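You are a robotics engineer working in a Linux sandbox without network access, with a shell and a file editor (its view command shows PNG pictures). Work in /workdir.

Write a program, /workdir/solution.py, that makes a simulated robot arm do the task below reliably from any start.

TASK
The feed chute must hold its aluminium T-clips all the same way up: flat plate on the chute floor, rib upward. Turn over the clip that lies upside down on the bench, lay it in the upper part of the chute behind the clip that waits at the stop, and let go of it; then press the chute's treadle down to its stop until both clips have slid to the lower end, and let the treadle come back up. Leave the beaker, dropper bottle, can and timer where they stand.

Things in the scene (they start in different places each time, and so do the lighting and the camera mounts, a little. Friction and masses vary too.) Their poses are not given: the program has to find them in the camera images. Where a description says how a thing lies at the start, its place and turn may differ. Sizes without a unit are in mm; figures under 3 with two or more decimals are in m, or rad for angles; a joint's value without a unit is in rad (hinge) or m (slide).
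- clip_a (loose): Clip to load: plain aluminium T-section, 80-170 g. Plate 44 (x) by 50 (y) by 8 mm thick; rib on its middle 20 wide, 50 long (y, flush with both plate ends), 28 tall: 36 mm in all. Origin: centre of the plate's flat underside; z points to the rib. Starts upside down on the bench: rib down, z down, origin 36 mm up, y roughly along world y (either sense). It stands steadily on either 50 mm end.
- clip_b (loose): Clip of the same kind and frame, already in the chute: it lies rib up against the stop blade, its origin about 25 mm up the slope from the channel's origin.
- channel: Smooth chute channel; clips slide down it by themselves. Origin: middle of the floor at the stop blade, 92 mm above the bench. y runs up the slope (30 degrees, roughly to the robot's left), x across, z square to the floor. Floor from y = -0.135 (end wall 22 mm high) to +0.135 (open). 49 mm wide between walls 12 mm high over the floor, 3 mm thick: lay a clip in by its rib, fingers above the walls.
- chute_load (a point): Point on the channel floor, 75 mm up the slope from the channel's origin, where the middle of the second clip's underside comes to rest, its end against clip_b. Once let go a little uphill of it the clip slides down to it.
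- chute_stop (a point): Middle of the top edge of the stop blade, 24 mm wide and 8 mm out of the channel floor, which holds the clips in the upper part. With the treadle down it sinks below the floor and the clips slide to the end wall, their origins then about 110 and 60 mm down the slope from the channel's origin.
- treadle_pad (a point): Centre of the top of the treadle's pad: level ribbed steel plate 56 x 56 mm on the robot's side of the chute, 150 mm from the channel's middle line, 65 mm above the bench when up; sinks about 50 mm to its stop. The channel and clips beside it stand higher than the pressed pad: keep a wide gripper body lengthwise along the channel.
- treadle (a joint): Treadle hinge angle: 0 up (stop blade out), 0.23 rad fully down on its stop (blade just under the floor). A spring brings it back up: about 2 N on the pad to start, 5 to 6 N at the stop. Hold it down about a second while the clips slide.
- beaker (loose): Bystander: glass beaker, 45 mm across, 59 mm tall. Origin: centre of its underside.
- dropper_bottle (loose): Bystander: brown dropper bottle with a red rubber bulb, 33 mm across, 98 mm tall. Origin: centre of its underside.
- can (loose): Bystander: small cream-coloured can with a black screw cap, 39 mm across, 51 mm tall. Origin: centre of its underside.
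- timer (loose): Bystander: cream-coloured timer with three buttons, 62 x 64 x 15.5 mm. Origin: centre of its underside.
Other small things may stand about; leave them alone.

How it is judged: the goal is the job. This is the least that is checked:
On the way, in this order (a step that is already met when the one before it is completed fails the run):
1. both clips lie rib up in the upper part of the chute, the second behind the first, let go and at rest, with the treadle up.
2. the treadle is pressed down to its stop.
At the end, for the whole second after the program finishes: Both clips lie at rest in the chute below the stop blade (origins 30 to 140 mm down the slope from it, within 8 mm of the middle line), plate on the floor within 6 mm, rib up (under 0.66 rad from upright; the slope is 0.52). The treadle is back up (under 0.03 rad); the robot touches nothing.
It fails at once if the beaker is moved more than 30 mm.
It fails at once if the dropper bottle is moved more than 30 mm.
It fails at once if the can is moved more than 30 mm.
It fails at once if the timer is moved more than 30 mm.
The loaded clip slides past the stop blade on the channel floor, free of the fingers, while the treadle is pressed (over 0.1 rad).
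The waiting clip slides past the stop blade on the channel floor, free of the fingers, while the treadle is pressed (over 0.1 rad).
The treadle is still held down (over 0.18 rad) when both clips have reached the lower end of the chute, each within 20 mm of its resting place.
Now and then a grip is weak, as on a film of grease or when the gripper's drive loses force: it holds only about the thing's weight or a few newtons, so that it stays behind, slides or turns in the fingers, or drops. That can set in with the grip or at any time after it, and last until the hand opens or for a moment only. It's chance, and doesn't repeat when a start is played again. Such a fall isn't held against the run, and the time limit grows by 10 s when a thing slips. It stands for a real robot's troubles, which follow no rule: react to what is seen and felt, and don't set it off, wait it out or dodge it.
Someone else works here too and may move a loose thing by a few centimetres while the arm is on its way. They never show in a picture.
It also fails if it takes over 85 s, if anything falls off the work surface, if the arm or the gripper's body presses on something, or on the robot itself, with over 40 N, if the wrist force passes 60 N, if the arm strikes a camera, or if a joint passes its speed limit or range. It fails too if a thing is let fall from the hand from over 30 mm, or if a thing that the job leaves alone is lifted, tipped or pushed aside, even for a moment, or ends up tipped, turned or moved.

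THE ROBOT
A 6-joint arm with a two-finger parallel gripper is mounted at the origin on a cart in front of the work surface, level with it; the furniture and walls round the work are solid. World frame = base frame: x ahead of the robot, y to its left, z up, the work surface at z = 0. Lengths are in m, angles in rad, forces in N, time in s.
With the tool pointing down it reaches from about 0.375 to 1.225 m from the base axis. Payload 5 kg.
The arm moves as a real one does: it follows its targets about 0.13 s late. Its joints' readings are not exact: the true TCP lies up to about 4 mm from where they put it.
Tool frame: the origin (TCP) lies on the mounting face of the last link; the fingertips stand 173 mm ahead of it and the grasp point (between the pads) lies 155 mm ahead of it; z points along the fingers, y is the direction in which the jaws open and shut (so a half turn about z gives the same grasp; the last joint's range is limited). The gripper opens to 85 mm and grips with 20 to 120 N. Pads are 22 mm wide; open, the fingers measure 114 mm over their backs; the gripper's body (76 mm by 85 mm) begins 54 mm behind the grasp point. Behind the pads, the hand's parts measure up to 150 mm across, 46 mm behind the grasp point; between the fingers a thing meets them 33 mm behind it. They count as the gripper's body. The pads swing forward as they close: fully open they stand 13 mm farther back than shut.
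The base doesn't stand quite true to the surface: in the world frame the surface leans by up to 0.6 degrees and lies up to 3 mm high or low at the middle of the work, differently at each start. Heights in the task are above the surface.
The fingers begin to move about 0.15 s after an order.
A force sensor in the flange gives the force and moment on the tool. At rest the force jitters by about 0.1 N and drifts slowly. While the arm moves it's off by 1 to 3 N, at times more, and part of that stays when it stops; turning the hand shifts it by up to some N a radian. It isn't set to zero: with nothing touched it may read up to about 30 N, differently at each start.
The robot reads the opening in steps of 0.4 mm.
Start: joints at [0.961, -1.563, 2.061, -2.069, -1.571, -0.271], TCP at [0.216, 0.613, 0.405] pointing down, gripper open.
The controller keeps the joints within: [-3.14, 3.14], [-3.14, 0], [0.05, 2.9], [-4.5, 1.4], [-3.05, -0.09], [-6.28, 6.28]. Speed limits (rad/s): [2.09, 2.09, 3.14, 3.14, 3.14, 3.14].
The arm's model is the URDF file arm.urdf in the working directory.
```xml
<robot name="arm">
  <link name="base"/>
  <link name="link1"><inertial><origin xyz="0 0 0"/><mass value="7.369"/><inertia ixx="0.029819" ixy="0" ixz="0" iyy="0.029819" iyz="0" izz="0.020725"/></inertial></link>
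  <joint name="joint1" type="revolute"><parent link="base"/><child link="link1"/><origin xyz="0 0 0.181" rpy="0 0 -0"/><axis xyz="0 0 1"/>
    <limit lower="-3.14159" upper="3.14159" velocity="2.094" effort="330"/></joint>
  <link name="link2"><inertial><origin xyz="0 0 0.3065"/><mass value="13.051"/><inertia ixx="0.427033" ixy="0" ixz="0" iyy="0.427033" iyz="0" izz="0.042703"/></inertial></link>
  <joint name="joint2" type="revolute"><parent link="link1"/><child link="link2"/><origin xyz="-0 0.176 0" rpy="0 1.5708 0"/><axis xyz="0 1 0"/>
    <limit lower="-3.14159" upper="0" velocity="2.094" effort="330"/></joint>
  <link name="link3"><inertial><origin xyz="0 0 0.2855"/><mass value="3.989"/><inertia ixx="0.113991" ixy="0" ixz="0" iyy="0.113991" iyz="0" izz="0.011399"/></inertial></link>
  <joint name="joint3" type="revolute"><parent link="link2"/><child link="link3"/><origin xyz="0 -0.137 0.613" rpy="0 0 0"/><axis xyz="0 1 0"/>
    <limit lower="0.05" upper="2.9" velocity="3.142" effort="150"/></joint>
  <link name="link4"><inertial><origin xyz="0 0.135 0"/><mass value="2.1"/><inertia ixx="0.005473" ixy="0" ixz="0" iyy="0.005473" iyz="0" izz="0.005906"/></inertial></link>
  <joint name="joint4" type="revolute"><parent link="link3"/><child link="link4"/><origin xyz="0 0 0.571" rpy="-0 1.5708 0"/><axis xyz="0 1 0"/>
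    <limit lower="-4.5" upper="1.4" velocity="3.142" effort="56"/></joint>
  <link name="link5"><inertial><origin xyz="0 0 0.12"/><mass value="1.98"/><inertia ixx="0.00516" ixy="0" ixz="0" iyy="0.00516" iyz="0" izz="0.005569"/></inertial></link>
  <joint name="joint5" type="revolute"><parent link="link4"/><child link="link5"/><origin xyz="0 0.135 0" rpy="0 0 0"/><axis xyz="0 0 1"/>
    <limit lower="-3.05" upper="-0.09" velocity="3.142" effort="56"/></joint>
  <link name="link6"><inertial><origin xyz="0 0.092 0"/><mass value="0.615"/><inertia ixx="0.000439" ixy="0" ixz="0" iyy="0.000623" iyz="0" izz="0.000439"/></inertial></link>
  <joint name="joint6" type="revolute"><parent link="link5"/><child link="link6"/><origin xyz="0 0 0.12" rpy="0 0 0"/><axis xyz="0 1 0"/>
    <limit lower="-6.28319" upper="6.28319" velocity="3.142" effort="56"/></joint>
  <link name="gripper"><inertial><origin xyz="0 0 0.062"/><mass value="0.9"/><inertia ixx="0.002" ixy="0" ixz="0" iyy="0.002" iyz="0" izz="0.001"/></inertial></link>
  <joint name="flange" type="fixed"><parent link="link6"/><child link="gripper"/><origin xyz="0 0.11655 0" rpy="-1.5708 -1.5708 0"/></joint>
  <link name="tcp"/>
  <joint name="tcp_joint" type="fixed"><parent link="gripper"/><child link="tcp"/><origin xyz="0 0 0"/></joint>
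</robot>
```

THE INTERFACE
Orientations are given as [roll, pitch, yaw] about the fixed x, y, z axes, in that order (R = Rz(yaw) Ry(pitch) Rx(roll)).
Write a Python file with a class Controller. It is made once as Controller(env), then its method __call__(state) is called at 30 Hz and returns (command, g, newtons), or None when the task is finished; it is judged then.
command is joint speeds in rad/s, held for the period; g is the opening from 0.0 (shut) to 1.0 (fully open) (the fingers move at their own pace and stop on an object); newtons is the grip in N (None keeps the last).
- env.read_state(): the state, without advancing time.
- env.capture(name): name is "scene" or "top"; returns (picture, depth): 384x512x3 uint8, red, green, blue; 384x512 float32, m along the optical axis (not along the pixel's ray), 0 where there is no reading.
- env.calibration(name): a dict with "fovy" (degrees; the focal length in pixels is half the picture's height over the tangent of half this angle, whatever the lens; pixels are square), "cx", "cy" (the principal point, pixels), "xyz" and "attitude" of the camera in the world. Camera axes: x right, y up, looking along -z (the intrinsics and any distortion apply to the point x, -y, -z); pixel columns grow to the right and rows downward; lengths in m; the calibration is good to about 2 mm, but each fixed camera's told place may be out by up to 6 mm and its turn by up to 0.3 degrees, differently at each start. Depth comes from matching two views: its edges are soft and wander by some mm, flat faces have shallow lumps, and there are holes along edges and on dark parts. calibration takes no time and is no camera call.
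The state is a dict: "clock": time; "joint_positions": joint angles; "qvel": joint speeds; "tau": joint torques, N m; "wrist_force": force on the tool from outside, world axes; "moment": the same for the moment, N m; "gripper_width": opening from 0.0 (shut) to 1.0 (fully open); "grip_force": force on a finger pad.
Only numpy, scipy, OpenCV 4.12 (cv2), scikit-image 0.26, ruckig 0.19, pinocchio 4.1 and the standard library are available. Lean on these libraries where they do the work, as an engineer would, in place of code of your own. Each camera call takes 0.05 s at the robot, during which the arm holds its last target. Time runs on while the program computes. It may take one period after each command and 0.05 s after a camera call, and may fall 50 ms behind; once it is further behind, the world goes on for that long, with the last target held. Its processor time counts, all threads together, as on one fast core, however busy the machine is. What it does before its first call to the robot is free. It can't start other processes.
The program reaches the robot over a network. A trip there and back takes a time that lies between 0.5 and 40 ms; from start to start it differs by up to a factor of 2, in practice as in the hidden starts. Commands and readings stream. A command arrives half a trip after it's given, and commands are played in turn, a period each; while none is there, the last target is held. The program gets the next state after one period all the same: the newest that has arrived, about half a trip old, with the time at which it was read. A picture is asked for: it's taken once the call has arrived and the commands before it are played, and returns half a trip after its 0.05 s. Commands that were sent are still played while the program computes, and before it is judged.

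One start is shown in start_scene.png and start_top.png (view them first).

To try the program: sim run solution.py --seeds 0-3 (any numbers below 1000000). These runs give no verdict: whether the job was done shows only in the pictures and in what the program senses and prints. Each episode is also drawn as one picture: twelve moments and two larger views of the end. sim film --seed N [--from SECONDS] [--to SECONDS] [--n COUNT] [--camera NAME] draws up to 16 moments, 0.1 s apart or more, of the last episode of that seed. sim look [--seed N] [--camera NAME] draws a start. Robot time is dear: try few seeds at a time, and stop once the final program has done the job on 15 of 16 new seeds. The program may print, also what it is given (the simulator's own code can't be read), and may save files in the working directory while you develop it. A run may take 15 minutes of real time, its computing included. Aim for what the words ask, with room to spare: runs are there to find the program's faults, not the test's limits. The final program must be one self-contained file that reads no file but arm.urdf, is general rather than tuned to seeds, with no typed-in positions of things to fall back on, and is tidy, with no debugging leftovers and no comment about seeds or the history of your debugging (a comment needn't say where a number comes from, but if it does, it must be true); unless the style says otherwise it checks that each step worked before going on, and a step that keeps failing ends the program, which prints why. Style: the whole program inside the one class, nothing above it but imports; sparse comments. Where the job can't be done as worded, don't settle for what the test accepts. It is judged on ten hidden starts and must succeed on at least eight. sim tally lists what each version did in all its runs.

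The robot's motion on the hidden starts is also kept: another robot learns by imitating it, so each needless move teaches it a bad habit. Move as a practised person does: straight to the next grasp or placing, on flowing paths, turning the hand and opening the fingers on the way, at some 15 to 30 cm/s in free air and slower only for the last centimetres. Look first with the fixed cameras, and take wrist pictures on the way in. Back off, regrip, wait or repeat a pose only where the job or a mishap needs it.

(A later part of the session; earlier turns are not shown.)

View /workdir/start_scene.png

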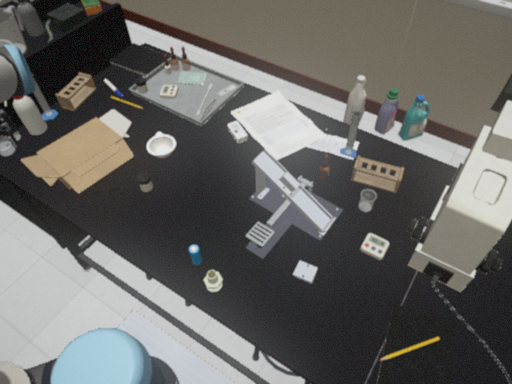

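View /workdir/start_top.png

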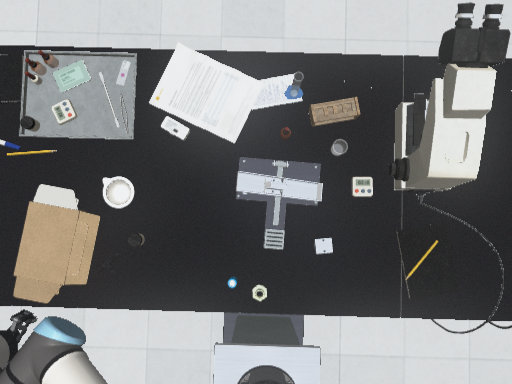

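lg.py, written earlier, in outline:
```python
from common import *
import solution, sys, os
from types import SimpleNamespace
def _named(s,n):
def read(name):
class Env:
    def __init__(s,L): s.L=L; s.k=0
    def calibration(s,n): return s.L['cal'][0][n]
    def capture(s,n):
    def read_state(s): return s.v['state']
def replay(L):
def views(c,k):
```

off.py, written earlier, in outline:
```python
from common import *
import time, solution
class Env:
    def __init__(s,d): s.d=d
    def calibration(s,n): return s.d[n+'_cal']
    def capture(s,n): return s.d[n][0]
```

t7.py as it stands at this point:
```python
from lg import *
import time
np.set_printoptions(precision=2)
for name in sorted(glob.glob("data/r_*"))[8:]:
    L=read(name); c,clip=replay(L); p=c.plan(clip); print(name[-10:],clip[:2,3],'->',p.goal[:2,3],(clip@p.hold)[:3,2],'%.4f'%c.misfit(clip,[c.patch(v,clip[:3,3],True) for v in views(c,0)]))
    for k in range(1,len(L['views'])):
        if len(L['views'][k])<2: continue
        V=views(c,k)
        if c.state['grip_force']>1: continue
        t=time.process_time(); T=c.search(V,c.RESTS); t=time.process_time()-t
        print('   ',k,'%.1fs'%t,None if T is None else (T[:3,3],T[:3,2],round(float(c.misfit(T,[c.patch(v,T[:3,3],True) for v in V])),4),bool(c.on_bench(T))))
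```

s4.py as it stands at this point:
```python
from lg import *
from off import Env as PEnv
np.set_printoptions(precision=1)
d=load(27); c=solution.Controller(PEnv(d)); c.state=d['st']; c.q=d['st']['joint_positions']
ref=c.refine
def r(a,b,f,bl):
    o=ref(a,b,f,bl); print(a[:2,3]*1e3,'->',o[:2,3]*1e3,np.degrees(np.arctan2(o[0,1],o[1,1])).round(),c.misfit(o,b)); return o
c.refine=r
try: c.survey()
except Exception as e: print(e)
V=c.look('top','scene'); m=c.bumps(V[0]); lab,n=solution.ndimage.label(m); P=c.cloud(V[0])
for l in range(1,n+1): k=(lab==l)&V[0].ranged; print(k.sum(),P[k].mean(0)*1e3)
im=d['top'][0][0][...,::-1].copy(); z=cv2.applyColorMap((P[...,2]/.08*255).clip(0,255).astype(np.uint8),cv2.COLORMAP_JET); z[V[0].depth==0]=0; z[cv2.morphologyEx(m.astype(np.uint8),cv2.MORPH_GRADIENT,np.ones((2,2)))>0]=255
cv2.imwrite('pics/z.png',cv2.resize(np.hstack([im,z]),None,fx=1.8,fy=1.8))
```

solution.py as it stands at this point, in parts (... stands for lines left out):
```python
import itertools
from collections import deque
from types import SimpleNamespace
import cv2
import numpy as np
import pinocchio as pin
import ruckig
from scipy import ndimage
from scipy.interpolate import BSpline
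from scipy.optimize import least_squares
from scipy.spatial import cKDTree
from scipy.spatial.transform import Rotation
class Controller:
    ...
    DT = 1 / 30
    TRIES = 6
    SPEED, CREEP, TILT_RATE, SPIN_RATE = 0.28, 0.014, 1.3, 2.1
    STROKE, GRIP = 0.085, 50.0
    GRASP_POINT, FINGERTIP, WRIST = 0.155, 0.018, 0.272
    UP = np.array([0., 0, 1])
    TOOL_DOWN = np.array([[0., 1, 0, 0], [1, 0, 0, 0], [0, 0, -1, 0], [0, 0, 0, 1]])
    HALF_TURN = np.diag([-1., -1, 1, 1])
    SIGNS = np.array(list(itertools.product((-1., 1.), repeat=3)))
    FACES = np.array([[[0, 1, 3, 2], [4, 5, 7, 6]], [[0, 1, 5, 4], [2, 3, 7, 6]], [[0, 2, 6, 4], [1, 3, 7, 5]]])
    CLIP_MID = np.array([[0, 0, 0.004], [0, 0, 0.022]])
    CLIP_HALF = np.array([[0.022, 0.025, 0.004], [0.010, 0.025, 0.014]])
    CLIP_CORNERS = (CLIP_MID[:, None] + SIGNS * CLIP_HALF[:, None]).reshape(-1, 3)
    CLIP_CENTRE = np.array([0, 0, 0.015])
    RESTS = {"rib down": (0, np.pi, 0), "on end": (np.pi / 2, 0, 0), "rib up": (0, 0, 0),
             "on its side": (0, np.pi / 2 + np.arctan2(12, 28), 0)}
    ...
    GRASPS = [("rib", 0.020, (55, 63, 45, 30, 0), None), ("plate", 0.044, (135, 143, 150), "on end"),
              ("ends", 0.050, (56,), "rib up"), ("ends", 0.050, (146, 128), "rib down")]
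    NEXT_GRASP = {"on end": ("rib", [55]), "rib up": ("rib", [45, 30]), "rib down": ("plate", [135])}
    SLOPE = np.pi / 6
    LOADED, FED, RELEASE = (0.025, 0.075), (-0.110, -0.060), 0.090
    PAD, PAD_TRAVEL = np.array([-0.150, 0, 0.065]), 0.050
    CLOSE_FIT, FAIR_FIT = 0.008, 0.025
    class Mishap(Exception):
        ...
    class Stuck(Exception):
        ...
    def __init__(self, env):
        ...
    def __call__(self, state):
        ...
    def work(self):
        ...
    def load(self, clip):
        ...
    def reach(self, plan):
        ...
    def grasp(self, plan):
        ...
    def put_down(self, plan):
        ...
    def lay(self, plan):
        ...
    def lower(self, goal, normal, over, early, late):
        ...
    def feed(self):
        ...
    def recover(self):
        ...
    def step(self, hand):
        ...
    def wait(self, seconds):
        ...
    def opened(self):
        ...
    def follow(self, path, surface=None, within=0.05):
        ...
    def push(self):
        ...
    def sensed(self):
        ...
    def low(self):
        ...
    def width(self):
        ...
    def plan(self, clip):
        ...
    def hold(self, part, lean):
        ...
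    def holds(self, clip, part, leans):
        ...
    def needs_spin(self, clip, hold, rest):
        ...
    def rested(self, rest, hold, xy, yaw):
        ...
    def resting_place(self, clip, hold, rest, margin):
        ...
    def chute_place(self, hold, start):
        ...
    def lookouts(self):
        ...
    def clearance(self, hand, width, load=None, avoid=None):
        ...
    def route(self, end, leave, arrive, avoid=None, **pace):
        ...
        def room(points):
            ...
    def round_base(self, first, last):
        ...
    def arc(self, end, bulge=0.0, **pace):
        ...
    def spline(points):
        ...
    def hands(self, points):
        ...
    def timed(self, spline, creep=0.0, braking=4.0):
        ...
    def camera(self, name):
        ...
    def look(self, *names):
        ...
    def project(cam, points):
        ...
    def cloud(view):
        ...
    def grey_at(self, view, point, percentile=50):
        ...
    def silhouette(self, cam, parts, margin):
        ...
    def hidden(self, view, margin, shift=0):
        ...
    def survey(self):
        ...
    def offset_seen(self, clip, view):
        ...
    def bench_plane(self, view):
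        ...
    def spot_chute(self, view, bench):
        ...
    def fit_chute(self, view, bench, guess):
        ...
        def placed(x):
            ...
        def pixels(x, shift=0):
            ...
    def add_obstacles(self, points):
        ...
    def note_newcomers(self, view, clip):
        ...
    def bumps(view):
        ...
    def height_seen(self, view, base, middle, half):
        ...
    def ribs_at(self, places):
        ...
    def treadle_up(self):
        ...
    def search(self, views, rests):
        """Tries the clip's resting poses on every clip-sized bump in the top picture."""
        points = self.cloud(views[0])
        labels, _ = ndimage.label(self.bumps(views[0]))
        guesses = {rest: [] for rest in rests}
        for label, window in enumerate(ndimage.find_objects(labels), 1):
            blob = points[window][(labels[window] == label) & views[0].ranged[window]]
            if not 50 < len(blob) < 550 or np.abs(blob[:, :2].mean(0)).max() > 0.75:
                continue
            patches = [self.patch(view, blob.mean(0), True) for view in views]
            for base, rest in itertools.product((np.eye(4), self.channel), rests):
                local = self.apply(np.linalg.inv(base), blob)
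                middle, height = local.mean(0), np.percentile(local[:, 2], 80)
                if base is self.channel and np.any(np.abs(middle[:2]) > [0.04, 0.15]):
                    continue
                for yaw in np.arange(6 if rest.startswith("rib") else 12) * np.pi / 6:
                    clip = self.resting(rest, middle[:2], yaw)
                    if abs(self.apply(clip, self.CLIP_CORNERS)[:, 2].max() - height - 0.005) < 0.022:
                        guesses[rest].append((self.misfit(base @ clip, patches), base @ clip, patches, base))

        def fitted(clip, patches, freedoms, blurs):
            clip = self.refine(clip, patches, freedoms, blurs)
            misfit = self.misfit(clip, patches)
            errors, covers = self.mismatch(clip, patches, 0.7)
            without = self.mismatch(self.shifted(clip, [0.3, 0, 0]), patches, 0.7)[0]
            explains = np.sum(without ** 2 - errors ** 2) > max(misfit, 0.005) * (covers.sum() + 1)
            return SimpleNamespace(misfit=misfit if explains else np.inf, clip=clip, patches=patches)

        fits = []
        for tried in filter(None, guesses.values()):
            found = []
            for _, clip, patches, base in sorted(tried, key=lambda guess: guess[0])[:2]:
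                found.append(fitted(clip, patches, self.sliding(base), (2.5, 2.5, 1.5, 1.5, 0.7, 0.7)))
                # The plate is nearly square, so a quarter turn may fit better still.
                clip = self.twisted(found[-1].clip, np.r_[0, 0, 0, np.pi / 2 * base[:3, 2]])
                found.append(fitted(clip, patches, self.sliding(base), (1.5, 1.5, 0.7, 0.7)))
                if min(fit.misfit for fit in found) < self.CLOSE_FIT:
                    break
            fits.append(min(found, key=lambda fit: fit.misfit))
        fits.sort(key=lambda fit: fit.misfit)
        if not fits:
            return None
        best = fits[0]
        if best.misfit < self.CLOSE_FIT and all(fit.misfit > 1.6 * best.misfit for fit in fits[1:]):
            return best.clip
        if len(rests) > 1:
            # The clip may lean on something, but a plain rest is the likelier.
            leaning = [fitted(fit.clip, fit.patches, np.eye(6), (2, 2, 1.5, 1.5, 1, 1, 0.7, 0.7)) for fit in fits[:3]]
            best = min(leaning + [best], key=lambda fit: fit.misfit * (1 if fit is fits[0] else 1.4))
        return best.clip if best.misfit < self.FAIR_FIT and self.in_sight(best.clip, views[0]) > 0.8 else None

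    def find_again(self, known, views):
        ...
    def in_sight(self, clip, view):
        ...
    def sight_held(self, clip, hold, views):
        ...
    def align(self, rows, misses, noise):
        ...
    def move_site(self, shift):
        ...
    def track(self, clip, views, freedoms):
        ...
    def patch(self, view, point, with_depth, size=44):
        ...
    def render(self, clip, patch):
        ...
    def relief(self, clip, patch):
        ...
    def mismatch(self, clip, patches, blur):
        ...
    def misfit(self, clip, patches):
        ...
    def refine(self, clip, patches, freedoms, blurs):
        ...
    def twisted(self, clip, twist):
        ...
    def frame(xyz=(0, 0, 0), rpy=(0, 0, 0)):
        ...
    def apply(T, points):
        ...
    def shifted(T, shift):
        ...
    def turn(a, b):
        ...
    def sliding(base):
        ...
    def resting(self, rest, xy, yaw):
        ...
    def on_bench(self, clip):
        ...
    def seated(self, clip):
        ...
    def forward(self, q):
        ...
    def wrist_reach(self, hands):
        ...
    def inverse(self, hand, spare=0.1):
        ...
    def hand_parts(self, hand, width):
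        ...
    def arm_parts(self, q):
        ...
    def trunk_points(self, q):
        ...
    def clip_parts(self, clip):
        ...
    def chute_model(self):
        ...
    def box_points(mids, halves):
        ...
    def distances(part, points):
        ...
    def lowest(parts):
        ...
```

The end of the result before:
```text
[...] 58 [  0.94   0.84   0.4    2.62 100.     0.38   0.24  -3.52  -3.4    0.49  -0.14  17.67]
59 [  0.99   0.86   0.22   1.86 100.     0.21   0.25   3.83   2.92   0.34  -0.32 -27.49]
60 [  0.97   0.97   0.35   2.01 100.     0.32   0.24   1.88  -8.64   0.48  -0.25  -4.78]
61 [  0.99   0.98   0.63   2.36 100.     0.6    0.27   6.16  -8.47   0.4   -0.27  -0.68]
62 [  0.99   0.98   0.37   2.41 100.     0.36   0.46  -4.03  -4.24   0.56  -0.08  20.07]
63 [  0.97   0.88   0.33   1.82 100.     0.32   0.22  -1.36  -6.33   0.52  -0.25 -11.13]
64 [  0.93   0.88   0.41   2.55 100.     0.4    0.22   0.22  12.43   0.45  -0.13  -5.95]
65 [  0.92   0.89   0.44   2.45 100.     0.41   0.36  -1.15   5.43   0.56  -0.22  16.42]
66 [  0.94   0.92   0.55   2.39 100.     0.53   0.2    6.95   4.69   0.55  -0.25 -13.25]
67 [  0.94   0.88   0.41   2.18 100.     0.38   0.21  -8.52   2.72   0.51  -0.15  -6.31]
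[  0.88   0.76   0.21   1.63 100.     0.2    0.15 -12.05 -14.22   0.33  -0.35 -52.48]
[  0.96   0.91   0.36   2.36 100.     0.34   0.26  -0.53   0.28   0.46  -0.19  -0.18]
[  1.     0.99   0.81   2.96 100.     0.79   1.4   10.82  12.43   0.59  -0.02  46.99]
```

```bash
cd /workdir && cat > s7.py <<'E'
from lg import *
from off import Env as PEnv
rows=[]
for i in (0,43,55,61,14,44,27):
    d=load(i); c=solution.Controller(PEnv(d)); c.state=d['st']; c.q=d['st']['joint_positions']; clip=c.survey(); V=c.look('top','scene'); row=[]
    for v in V:
        p=c.patch(v,clip[:3,3],True); E,C=c.mismatch(clip,[p],.7); near=cv2.dilate(C[0],np.ones((9,9)))>.2
        print(i,v.cam.name,['%.4f'%(np.sum(e[near]**2)/C[0].sum()) for e in E],'%.4f'%c.track(clip,[v],c.sliding(np.eye(4)))[1])
        row+=[p.grey,128+E[0]*600,p.relief*5000,128+E[1]*600]
    rows.append(np.hstack(row))
cv2.imwrite('pics/z.png',cv2.resize(np.vstack(rows).clip(0,255).astype(np.uint8),None,fx=4.5,fy=4.5,interpolation=0))
E
OMP_NUM_THREADS=1 python3 s7.py
cat > s8.py <<'E'
from lg import *
from off import Env as PEnv
from multiprocessing import Pool
np.set_printoptions(precision=3)
def one(i):
    d=load(i); c=solution.Controller(PEnv(d)); c.state=d['st']; c.q=d['st']['joint_positions']; F=[]; mf=c.misfit; ref=c.refine; on=[1]
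    def m(a,b):
        r=mf(a,b)
        if on: F.append((r,a))
        return r
    def r(*a): on.clear(); return ref(*a)
    c.misfit=m; c.refine=r; clip=c.survey(); V=c.look('top'); lab,n=solution.ndimage.label(c.bumps(V[0])); u,v=c.project(V[0].cam,clip[:3,3]).astype(int); k=(lab==lab[v,u])&V[0].ranged
    return i,min(m for m,o in F if np.linalg.norm((o-clip)[:3,3])<.02),min([m for m,o in F if np.linalg.norm((o-clip)[:3,3])>.03]+[1]),k.sum(),np.percentile(c.cloud(V[0])[k][:,2],80)
A=np.array(Pool(4).map(one,range(len(glob.glob('data/p_*'))))); print(np.percentile(A,[0,10,50,90,100],axis=0)); print(A[np.argsort(A[:,2]/A[:,1])[:6]])
E
OMP_NUM_THREADS=1 python3 s8.py
```

View /workdir/pics/z.png

```text
0 top ['0.0024', '0.0033'] 0.0023
0 scene ['0.0016', '0.0016'] 0.0015
43 top ['0.0034', '0.0123'] 0.0032
43 scene ['0.0024', '0.0041'] 0.0024
55 top ['0.0048', '0.0110'] 0.0044
55 scene ['0.0014', '0.0059'] 0.0013
61 top ['0.0057', '0.0063'] 0.0050
61 scene ['0.0023', '0.0031'] 0.0022
14 top ['0.0055', '0.0063'] 0.0056
14 scene ['0.0025', '0.0039'] 0.0026
44 top ['0.0038', '0.0042'] 0.0035
44 scene ['0.0231', '0.0050'] 0.0231
27 top ['0.0045', '0.0046'] 0.0041
27 scene ['0.0052', '0.0018'] 0.0051
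[[  0.      0.002   0.038 184.      0.032]
 [  6.7     0.006   0.042 233.7     0.034]
 [ 33.5     0.016   0.049 266.5     0.036]
 [ 60.3     0.024   0.063 298.6     0.038]
 [ 67.      0.042   0.128 336.      0.04 ]]
[[ 61.      0.034   0.046 270.      0.037]
 [ 43.      0.042   0.057 184.      0.033]
 [ 55.      0.035   0.048 316.      0.04 ]
 [  0.      0.028   0.043 284.      0.035]
 [ 57.      0.028   0.044 289.      0.037]
 [ 42.      0.027   0.053 240.      0.036]]
```

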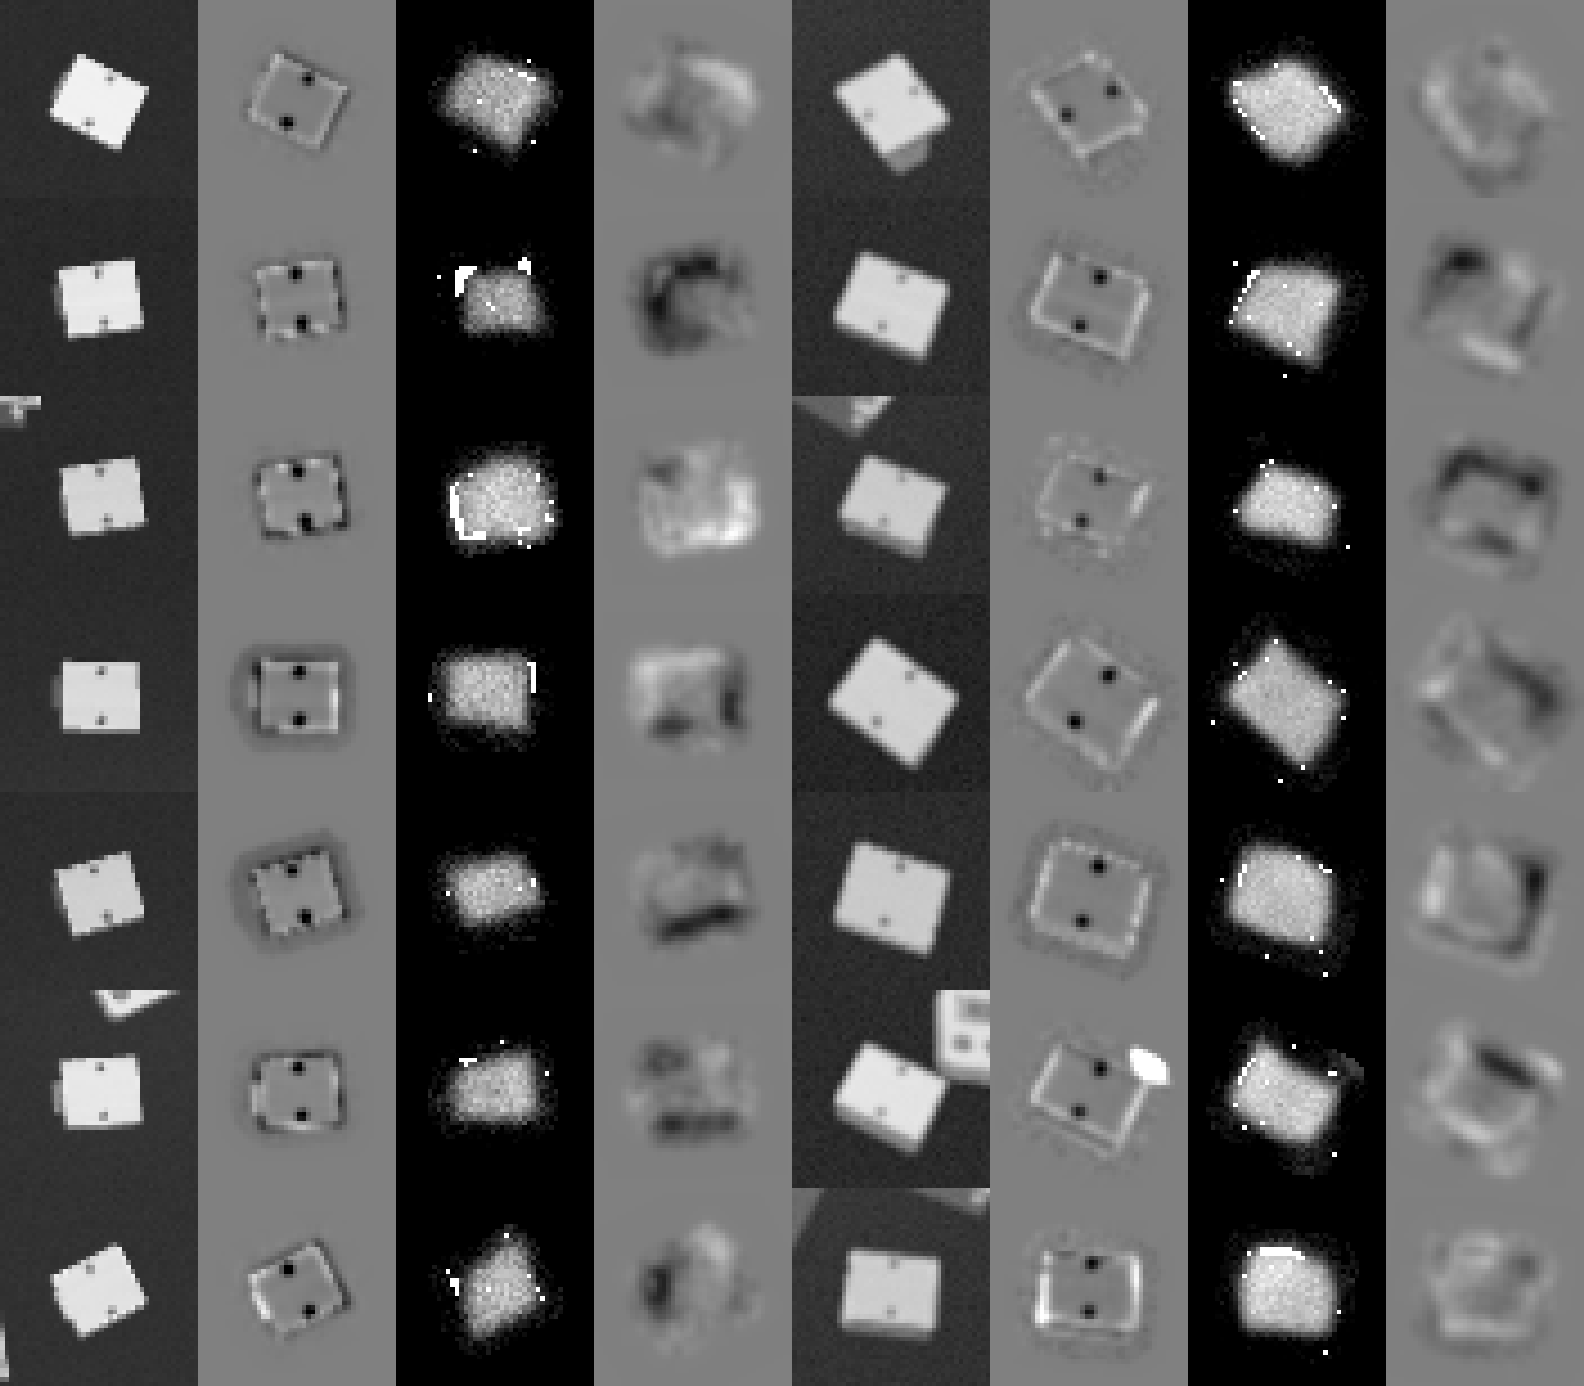

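```bash
cd /workdir && python3 - <<'E'
s=open('solution.py').read()
def rep(a,b):
    global s
    assert s.count(a)==1,a
    s=s.replace(a,b)
rep('''                for yaw in np.arange(6 if rest.startswith("rib") else 12) * np.pi / 6:
                    clip = self.resting(rest, middle[:2], yaw)
                    if abs(self.apply(clip, self.CLIP_CORNERS)[:, 2].max() - height - 0.005) < 0.022:
                        guesses[rest].append((self.misfit(base @ clip, patches), base @ clip, patches, base))
''','''                yaws = np.arange(6 if rest.startswith("rib") else 12) * np.pi / 6
                clips = [self.resting(rest, middle[:2], yaw) for yaw in yaws]
                if abs(self.apply(clips[0], self.CLIP_CORNERS)[:, 2].max() - height - 0.005) < 0.022:
                    tried = [(self.misfit(base @ clip, patches), base @ clip, patches, base) for clip in clips]
                    guesses[rest] += sorted(tried, key=lambda guess: guess[0])[:2]
''')
rep("sorted(tried, key=lambda guess: guess[0])[:2]:\n                found","sorted(tried, key=lambda guess: guess[0])[:6]:\n                found")
open('solution.py','w').write(s)
E
awk 'length>120' solution.py; export OMP_NUM_THREADS=1; python3 s6.py | tail -3; python3 dry.py 3 2>&1 | grep -v Warn;  python3 t7.py | cut -c1-130
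```

```text
[  0.88   0.76   0.21   1.63   4.74   0.2    0.15 -12.05 -14.22   0.33  -0.35 -52.48]
[  0.96   0.91   0.36   2.36 100.     0.34   0.26  -0.53   0.28   0.46  -0.19  -0.18]
[  1.     0.99   0.81   2.96 100.     0.79   1.4   10.82  12.43   0.59  -0.02  46.99]
204
Counter({"['on end', 'None']": 179, "['on end*', 'None']": 22, "['rib down', 'R', 'on end', 'None']": 3})
66 1 [ 0.55 -0.25] -13 0.113 ['on end', 'None'] {'gap': 0.009, 'self': 0.165, 'fore': 0.075, 'lag': 0.0, 'n': 491.0, 'v': 0.614, 'cpu': 0.03} {'v': 'feed/j6', 'lag': 'reach', 'self': 'feed', 'gap': 'feed'}
66 2 [ 0.46 -0.08] -35 0.109 ['on end', 'None'] {'gap': 0.009, 'self': 0.12, 'fore': 0.072, 'lag': 0.0, 'n': 473.0, 'v': 0.614, 'cpu': 0.027} {'v': 'feed/j6', 'lag': 'reach', 'self': 'swing', 'gap': 'feed'}
66 3 [ 0.45 -0.22] 57 0.177 ['on end', 'None'] {'gap': 0.009, 'self': 0.084, 'fore': 0.06, 'lag': 0.0, 'n': 491.0, 'v': 0.629, 'cpu': 0.784} {'v': 'swing/j2', 'lag': 'feed', 'self': 'swing', 'gap': 'feed'}
gap [0.009 0.014 0.018 0.02  0.021]
self [0.073 0.103 0.156 0.205 0.22 ]
fore [0.054 0.06  0.075 0.079 0.08 ]
lag [0.    0.    0.    0.    0.003]
n [463. 470. 488. 507. 635.]
v [0.535 0.564 0.591 0.786 0.8  ]
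cpu [0.016 0.021 0.027 0.254 2.083]
Counter({'down/j6': 7})
455701.pkl [-0.09 -0.41] -> [-0.09 -0.25] [-0.32  0.39 -0.87] 0.0047
    3 0.0s None
    4 2.9s (array([-0.09, -0.41,  0.04]), array([ 0.,  0., -1.]), 0.0034, True)
    9 2.7s (array([-0.07, -0.37,  0.  ]), array([0., 0., 1.]), 0.0023, True)
566860.pkl [ 0.01 -0.5 ] -> [ 0.06 -0.24] [ 0.17  0.69 -0.71] 0.0040
    3 2.9s (array([ 0.  , -0.53,  0.04]), array([-0.,  0., -1.]), 0.0036, True)
    5 2.8s (array([ 0.  , -0.47,  0.02]), array([-0.4 , -0.92,  0.  ]), 0.0044, True)
048383.pkl [-0.27 -0.47] -> [-0.14 -0.2 ] [ 0.4   0.58 -0.71] 0.0026
    4 0.0s None
    5 2.8s (array([-0.26, -0.43,  0.03]), array([ 0., -1.,  0.]), 0.0035, True)
    8 0.0s None
    9 2.9s (array([-0.25, -0.41,  0.  ]), array([0., 0., 1.]), 0.003, True)
    12 3.3s (array([-0.24, -0.41,  0.  ]), array([0., 0., 1.]), 0.0018, True)
    16 2.9s (array([-0.24, -0.4 ,  0.02]), array([-0.66, -0.64, -0.39]), 0.0018, True)
    21 0.0s None
    22 2.7s (array([-0.24, -0.4 ,  0.  ]), array([0., 0., 1.]), 0.0019, True)
460685.pkl [-0.11 -0.46] -> [-0.06 -0.24] [ 0.52  0.48 -0.71] 0.0022
835222.pkl [-0.16 -0.3 ] -> [-0.11 -0.23] [ 0.32  0.63 -0.71] 0.0020
    4 2.7s (array([-0.1 , -0.25,  0.03]), array([-0.01, -1.  ,  0.  ]), 0.004, True)
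    7 2.5s None
    8 0.0s None
    9 2.8s (array([-0.11, -0.23,  0.  ]), array([0., 0., 1.]), 0.0026, True)
437958.pkl [-0.14 -0.31] -> [-0.12 -0.22] [ 0.27  0.65 -0.71] 0.0023
644929.pkl [-0.01 -0.23] -> [-0.06 -0.25] [-0.05 -0.71 -0.71] 0.0038
    6 2.5s (array([-0.  , -0.1 ,  0.04]), array([-0.  , -0.5 ,  0.87]), 0.0039, False)
    7 2.4s (array([-0.  , -0.09,  0.04]), array([-0.  , -0.5 ,  0.87]), 0.0033, False)
405817.pkl [-0.11 -0.19] -> [-0.16 -0.2 ] [ 0.18  0.68 -0.71] 0.0029
252786.pkl [-0.01 -0.5 ] -> [-0.01 -0.26] [-0.11  0.7  -0.71] 0.0028
605433.pkl [-0.14 -0.27] -> [-0.11 -0.23] [-0.04  0.71 -0.71] 0.0032
485823.pkl [-0.1  -0.25] -> [-0.1  -0.24] [ 0.01  0.71 -0.71] 0.0030
    5 0.0s None
    6 2.8s (array([-0.11, -0.21,  0.03]), array([ 0.02, -1.  ,  0.  ]), 0.0035, True)
208243.pkl [-0.17 -0.44] -> [-0.12 -0.22] [ 0.24  0.66 -0.71] 0.0039
090034.pkl [-0.11 -0.21] -> [-0.14 -0.2 ] [-0.08  0.7  -0.71] 0.0036
490080.pkl [-0.06 -0.21] -> [-0.06 -0.24] [-0.28  0.53 -0.8 ] 0.0037
    5 0.0s None
    6 2.7s (array([-0.1 , -0.29,  0.03]), array([ 0.01, -1.  ,  0.  ]), 0.0035, True)
189774.pkl [-0.24 -0.19] -> [-0.22 -0.15] [-0.21  0.68 -0.71] 0.0027
830192.pkl [-0.26 -0.4 ] -> [-0.13 -0.21] [ 0.52  0.48 -0.71] 0.0026
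959867.pkl [-0.02 -0.28] -> [-0.02 -0.24] [ 0.5  -0.5  -0.71] 0.0026
```

```bash
cd /workdir && cat > t16.py <<'E'
from lg import *
from off import Env as PEnv
from multiprocessing import Pool
np.set_printoptions(precision=3)
def one(i):
    d=load(i); c=solution.Controller(PEnv(d)); c.state=d['st']; c.q=d['st']['joint_positions']; c.survey(); out=[]
    pad=c.frame(c.PAD+c.FINGERTIP*c.UP,[0,0,np.pi/2])@c.TOOL_DOWN
    n=c.channel[:3,2]; hold=c.hold('rib',np.radians(55)); place=c.chute_place(hold,c.hand)@hold
    for h,w in ((c.shifted(pad,.077*c.UP),.027),(c.shifted(pad,.03*c.UP),.027),(c.shifted(place,.05*n),.027),(c.shifted(place,.014*n),.027)):
        D=np.array([c.distances(p,c.obstacles) for p in c.hand_parts(h,w)]); k=np.unravel_index(D.argmin(),D.shape); out.append((round(D.min(),3),k[0],c.obstacles[k[1]]))
    return i,out
R=Pool(4).map(one,range(len(glob.glob('data/p_*'))))
for j in range(4):
    for i,o in sorted(R,key=lambda r:r[1][j][0])[:4]: print(j,i,o[j])
E
OMP_NUM_THREADS=1 python3 t16.py
```

```text
0 66 (np.float64(0.04), np.int64(2), array([-0.151, -0.013,  0.104]))
0 37 (np.float64(0.043), np.int64(5), array([-0.152,  0.015,  0.1  ]))
0 57 (np.float64(0.043), np.int64(5), array([-0.151,  0.005,  0.101]))
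0 49 (np.float64(0.044), np.int64(5), array([-0.151,  0.006,  0.1  ]))
1 3 (np.float64(0.0), np.int64(5), array([-0.15 ,  0.018,  0.099]))
1 10 (np.float64(0.0), np.int64(5), array([-0.152,  0.017,  0.096]))
1 27 (np.float64(0.0), np.int64(5), array([-0.15 ,  0.015,  0.098]))
1 35 (np.float64(0.0), np.int64(2), array([-0.142, -0.02 ,  0.098]))
2 14 (np.float64(0.085), np.int64(5), array([0.034, 0.088, 0.124]))
2 12 (np.float64(0.086), np.int64(2), array([-0.012,  0.087,  0.122]))
2 52 (np.float64(0.086), np.int64(5), array([0.04 , 0.063, 0.114]))
2 19 (np.float64(0.087), np.int64(2), array([-0.022,  0.089,  0.123]))
3 14 (np.float64(0.049), np.int64(5), array([0.034, 0.088, 0.124]))
3 12 (np.float64(0.05), np.int64(2), array([-0.012,  0.087,  0.122]))
3 19 (np.float64(0.051), np.int64(2), array([-0.022,  0.089,  0.123]))
3 26 (np.float64(0.051), np.int64(2), array([-0.021,  0.09 ,  0.123]))
```

```bash
cd /workdir && md5sum solution.py; sim run solution.py --seeds 600; sim run solution.py --seeds 800-803
```

```text
5eaf8a40f105766e4ed289a7bbb804c3  solution.py
seed 600: ran (21.32 s, 0.37 s of it while the program computed)
  peaks (forces smoothed over 0.04 s; joint_speed as a share of its limit): {'wrist_N': 15.75, 'joint_speed': 0.61}
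  printed:
    Done: both clips lie at the lower end and the treadle is up.
seed 600 drawn, picture: /workdir/pics/film_131_600.png
1 run
seed 800: ran (20.96 s, 0.21 s of it while the program computed)
  peaks (forces smoothed over 0.04 s; joint_speed as a share of its limit): {'wrist_N': 16.9, 'joint_speed': 0.59}; upsets: ['clip_a was moved 15 mm at 2.6 s']
  printed:
    Done: both clips lie at the lower end and the treadle is up.
seed 801: ran (21.56 s, 0.25 s of it while the program computed)
  peaks (forces smoothed over 0.04 s; joint_speed as a share of its limit): {'wrist_N': 18.04, 'joint_speed': 0.59}
  printed:
    Done: both clips lie at the lower end and the treadle is up.
seed 802: ran (20.87 s, 0.23 s of it while the program computed)
  peaks (forces smoothed over 0.04 s; joint_speed as a share of its limit): {'wrist_N': 16.63, 'joint_speed': 0.57}
  printed:
    Done: both clips lie at the lower end and the treadle is up.
seed 803: ran (21.31 s, 0.3 s of it while the program computed)
  peaks (forces smoothed over 0.04 s; joint_speed as a share of its limit): {'wrist_N': 13.86, 'joint_speed': 0.59}; upsets: ['clip_a was moved 28 mm at 3.1 s']
  printed:
    Done: both clips lie at the lower end and the treadle is up.
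seed 800 drawn, picture: /workdir/pics/film_135_800.png
seed 801 drawn, picture: /workdir/pics/film_135_801.png
seed 802 drawn, picture: /workdir/pics/film_135_802.png
seed 803 drawn, picture: /workdir/pics/film_135_803.png
4 run
```

```bash
cd /workdir && sim run solution.py --seeds 804-807
```

```text
seed 804: ran (22.3 s, 0.25 s of it while the program computed)
  peaks (forces smoothed over 0.04 s; joint_speed as a share of its limit): {'wrist_N': 21.38, 'joint_speed': 0.58}; upsets: ['clip_a was moved 20 mm at 3.1 s']
  printed:
    Done: both clips lie at the lower end and the treadle is up.
seed 805: ran (20.87 s, 0.26 s of it while the program computed)
  peaks (forces smoothed over 0.04 s; joint_speed as a share of its limit): {'wrist_N': 17.66, 'joint_speed': 0.61}
  printed:
    Done: both clips lie at the lower end and the treadle is up.
seed 806: ran (20.75 s, 0.23 s of it while the program computed)
  peaks (forces smoothed over 0.04 s; joint_speed as a share of its limit): {'wrist_N': 18.17, 'joint_speed': 0.58}
  printed:
    Done: both clips lie at the lower end and the treadle is up.
seed 807: ran (21.4 s, 0.32 s of it while the program computed)
  peaks (forces smoothed over 0.04 s; joint_speed as a share of its limit): {'wrist_N': 13.0, 'joint_speed': 0.58}; upsets: ['clip_a was moved 32 mm at 3.1 s']
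  printed:
    Done: both clips lie at the lower end and the treadle is up.
seed 804 drawn, picture: /workdir/pics/film_139_804.png
seed 805 drawn, picture: /workdir/pics/film_139_805.png
seed 806 drawn, picture: /workdir/pics/film_139_806.png
seed 807 drawn, picture: /workdir/pics/film_139_807.png
4 run
```

```bash
cd /workdir && sim run solution.py --seeds 808-811
```

```text
seed 808: ran (21.49 s, 0.28 s of it while the program computed)
  peaks (forces smoothed over 0.04 s; joint_speed as a share of its limit): {'wrist_N': 20.16, 'joint_speed': 0.57}; upsets: ['clip_a was moved 28 mm at 2.7 s']
  printed:
    Done: both clips lie at the lower end and the treadle is up.
seed 809: ran (20.64 s, 0.23 s of it while the program computed)
  peaks (forces smoothed over 0.04 s; joint_speed as a share of its limit): {'wrist_N': 18.67, 'joint_speed': 0.56}
  printed:
    Done: both clips lie at the lower end and the treadle is up.
seed 810: ran (21.32 s, 0.23 s of it while the program computed)
  peaks (forces smoothed over 0.04 s; joint_speed as a share of its limit): {'wrist_N': 16.63, 'joint_speed': 0.58}
  printed:
    Done: both clips lie at the lower end and the treadle is up.
seed 811: ran (20.46 s, 0.28 s of it while the program computed)
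  peaks (forces smoothed over 0.04 s; joint_speed as a share of its limit): {'wrist_N': 16.19, 'joint_speed': 0.59}
  printed:
    Done: both clips lie at the lower end and the treadle is up.
seed 808 drawn, picture: /workdir/pics/film_143_808.png
seed 809 drawn, picture: /workdir/pics/film_143_809.png
seed 810 drawn, picture: /workdir/pics/film_143_810.png
seed 811 drawn, picture: /workdir/pics/film_143_811.png
4 run
```

```bash
cd /workdir && sim run solution.py --seeds 812-815; sim tally | tail -9
```

```text
seed 812: ran (24.82 s, 0.8 s of it while the program computed)
  peaks (forces smoothed over 0.04 s; joint_speed as a share of its limit): {'wrist_N': 16.39, 'joint_speed': 0.6}
  printed:
    6.3 s: the clip slipped out of the fingers
    Done: both clips lie at the lower end and the treadle is up.
seed 813: ran (22.8 s, 0.25 s of it while the program computed)
  peaks (forces smoothed over 0.04 s; joint_speed as a share of its limit): {'wrist_N': 16.89, 'joint_speed': 0.8}; upsets: ['clip_a was moved 20 mm at 3.3 s']
  printed:
    Done: both clips lie at the lower end and the treadle is up.
seed 814: ran (21.57 s, 0.23 s of it while the program computed)
  peaks (forces smoothed over 0.04 s; joint_speed as a share of its limit): {'wrist_N': 14.84, 'joint_speed': 0.61}
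  printed:
    Done: both clips lie at the lower end and the treadle is up.
seed 815: ran (25.65 s, 0.25 s of it while the program computed)
  peaks (forces smoothed over 0.04 s; joint_speed as a share of its limit): {'wrist_N': 21.44, 'joint_speed': 0.49}
  printed:
    Done: both clips lie at the lower end and the treadle is up.
seed 812 drawn, picture: /workdir/pics/film_147_812.png
seed 813 drawn, picture: /workdir/pics/film_147_813.png
seed 814 drawn, picture: /workdir/pics/film_147_814.png
seed 815 drawn, picture: /workdir/pics/film_147_815.png
4 run
version 17, dev.py: 1 runs, on seeds 103; peak wrist force 13 N, highest fall 10 mm, largest shift of a thing to be left alone 0 mm
version 18, solution.py: 8 runs, on seeds 200-207; peak wrist force 29 N, highest fall 10 mm, largest shift of a thing to be left alone 0 mm
version 19, probe.py: 62 runs, on seeds 204-205,300-315,508-510,600,700-739; peak wrist force 0 N, highest fall 0 mm, largest shift of a thing to be left alone 0 mm
version 20, dev.py: 3 runs, on seeds 204-205,404; peak wrist force 22 N, highest fall 10 mm, largest shift of a thing to be left alone 0 mm
version 21, solution.py: 8 runs, on seeds 400-407; peak wrist force 22 N, highest fall 10 mm, largest shift of a thing to be left alone 0 mm
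version 22, solution.py: 12 runs, on seeds 500-511; peak wrist force 59 N, highest fall 10 mm, largest shift of a thing to be left alone 0 mm
version 23, dev.py: 2 runs, on seeds 509-510; peak wrist force 17 N, highest fall 8 mm, largest shift of a thing to be left alone 0 mm
version 24, solution.py: 4 runs, on seeds 600-603; peak wrist force 21 N, highest fall 10 mm, largest shift of a thing to be left alone 0 mm
version 25, solution.py as it stands: 17 runs, on seeds 600,800-815; peak wrist force 21 N, highest fall 10 mm, largest shift of a thing to be left alone 0 mm
```

```bash
cd /workdir && python3 - <<'E'
import cv2,glob,numpy as np
T=[]
for s in range(800,816):
    im=cv2.imread(glob.glob('pics/film_*_%d.png'%s)[0]); a=im[675:,600:][130:310,190:430]; a=cv2.resize(a,None,fx=2,fy=2,interpolation=cv2.INTER_CUBIC); cv2.putText(a,str(s),(5,22),0,.7,(0,255,255),2); T.append(a)
cv2.imwrite('pics/z.png',np.vstack([np.hstack(T[i:i+4]) for i in range(0,16,4)]))
E
md5sum solution.py; grep -n -i "seed\|debug\|pickle\|open(" solution.py; python3 -m pyflakes solution.py 2>&1 | head -3; wc -l solution.py
```

View /workdir/pics/z.png

View /workdir/pics/film_147_815.png

```text
5eaf8a40f105766e4ed289a7bbb804c3  solution.py
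1072 solution.py
```

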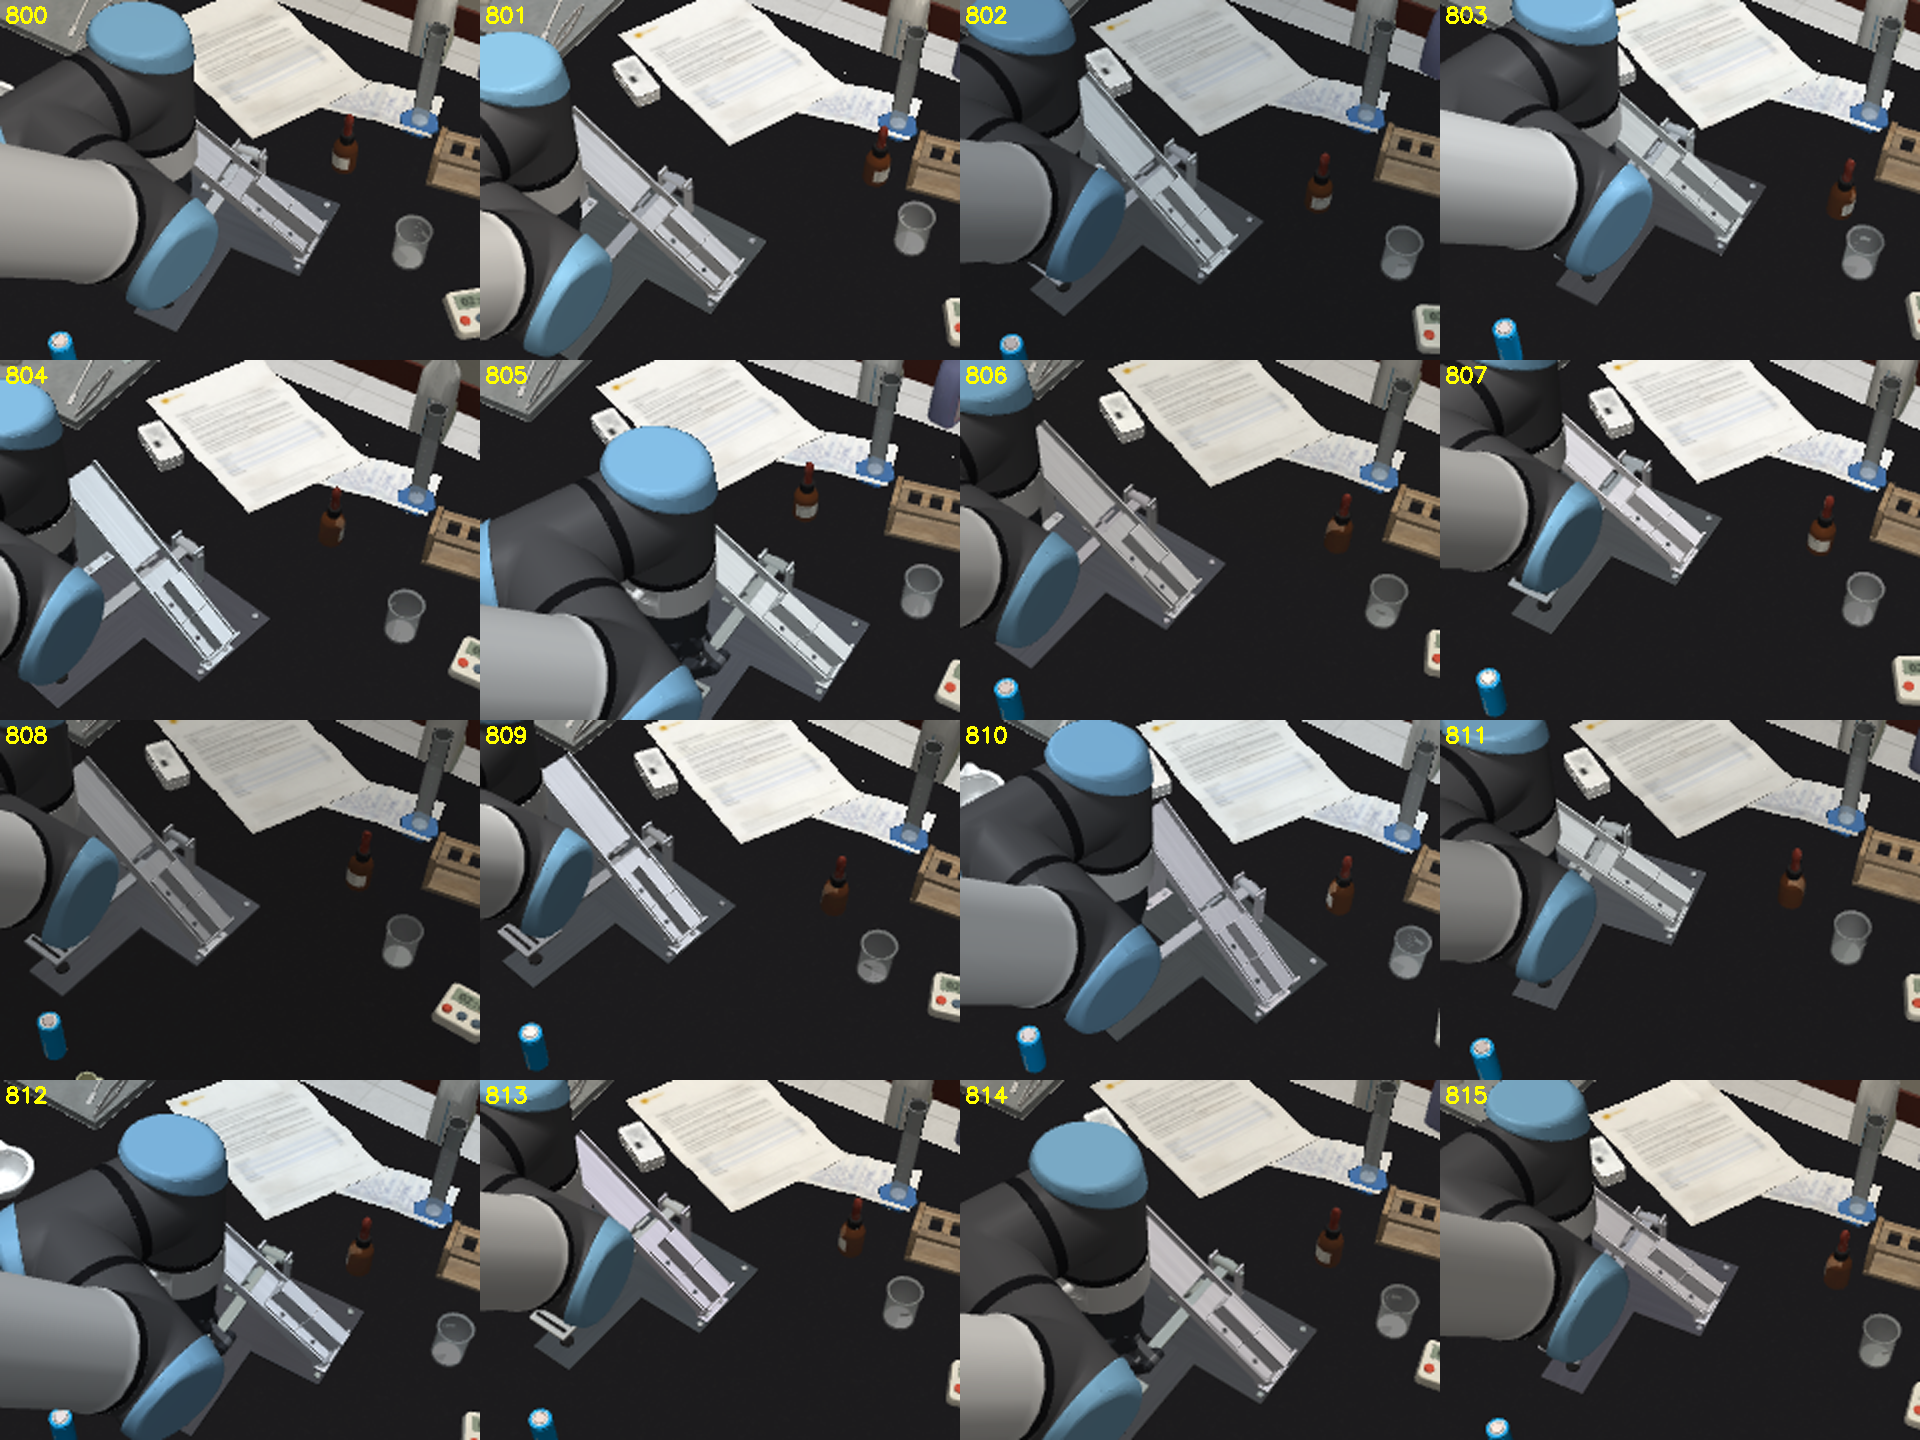

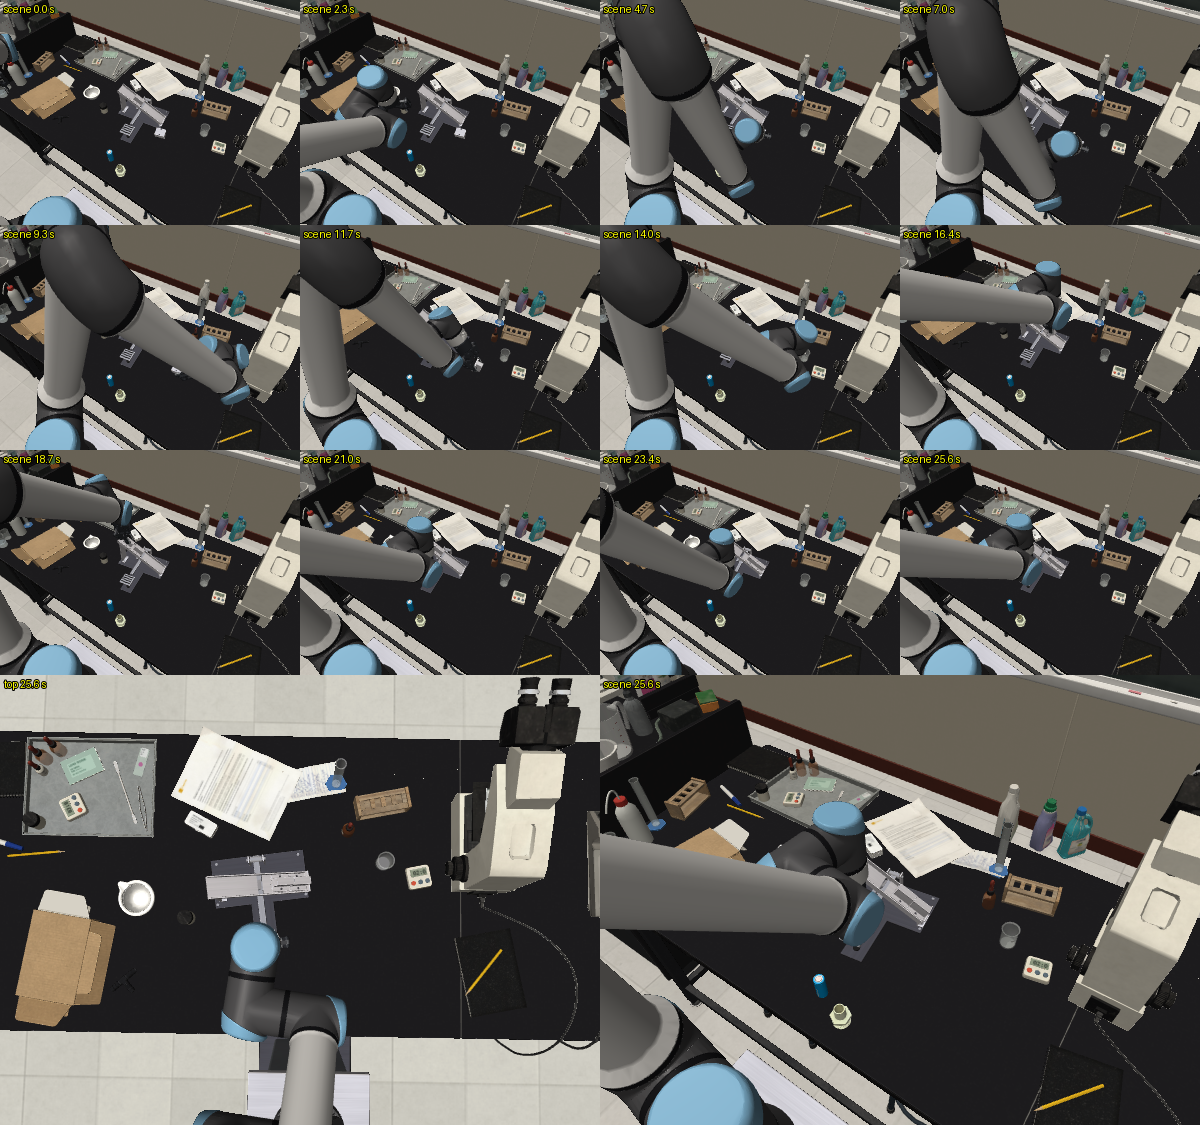

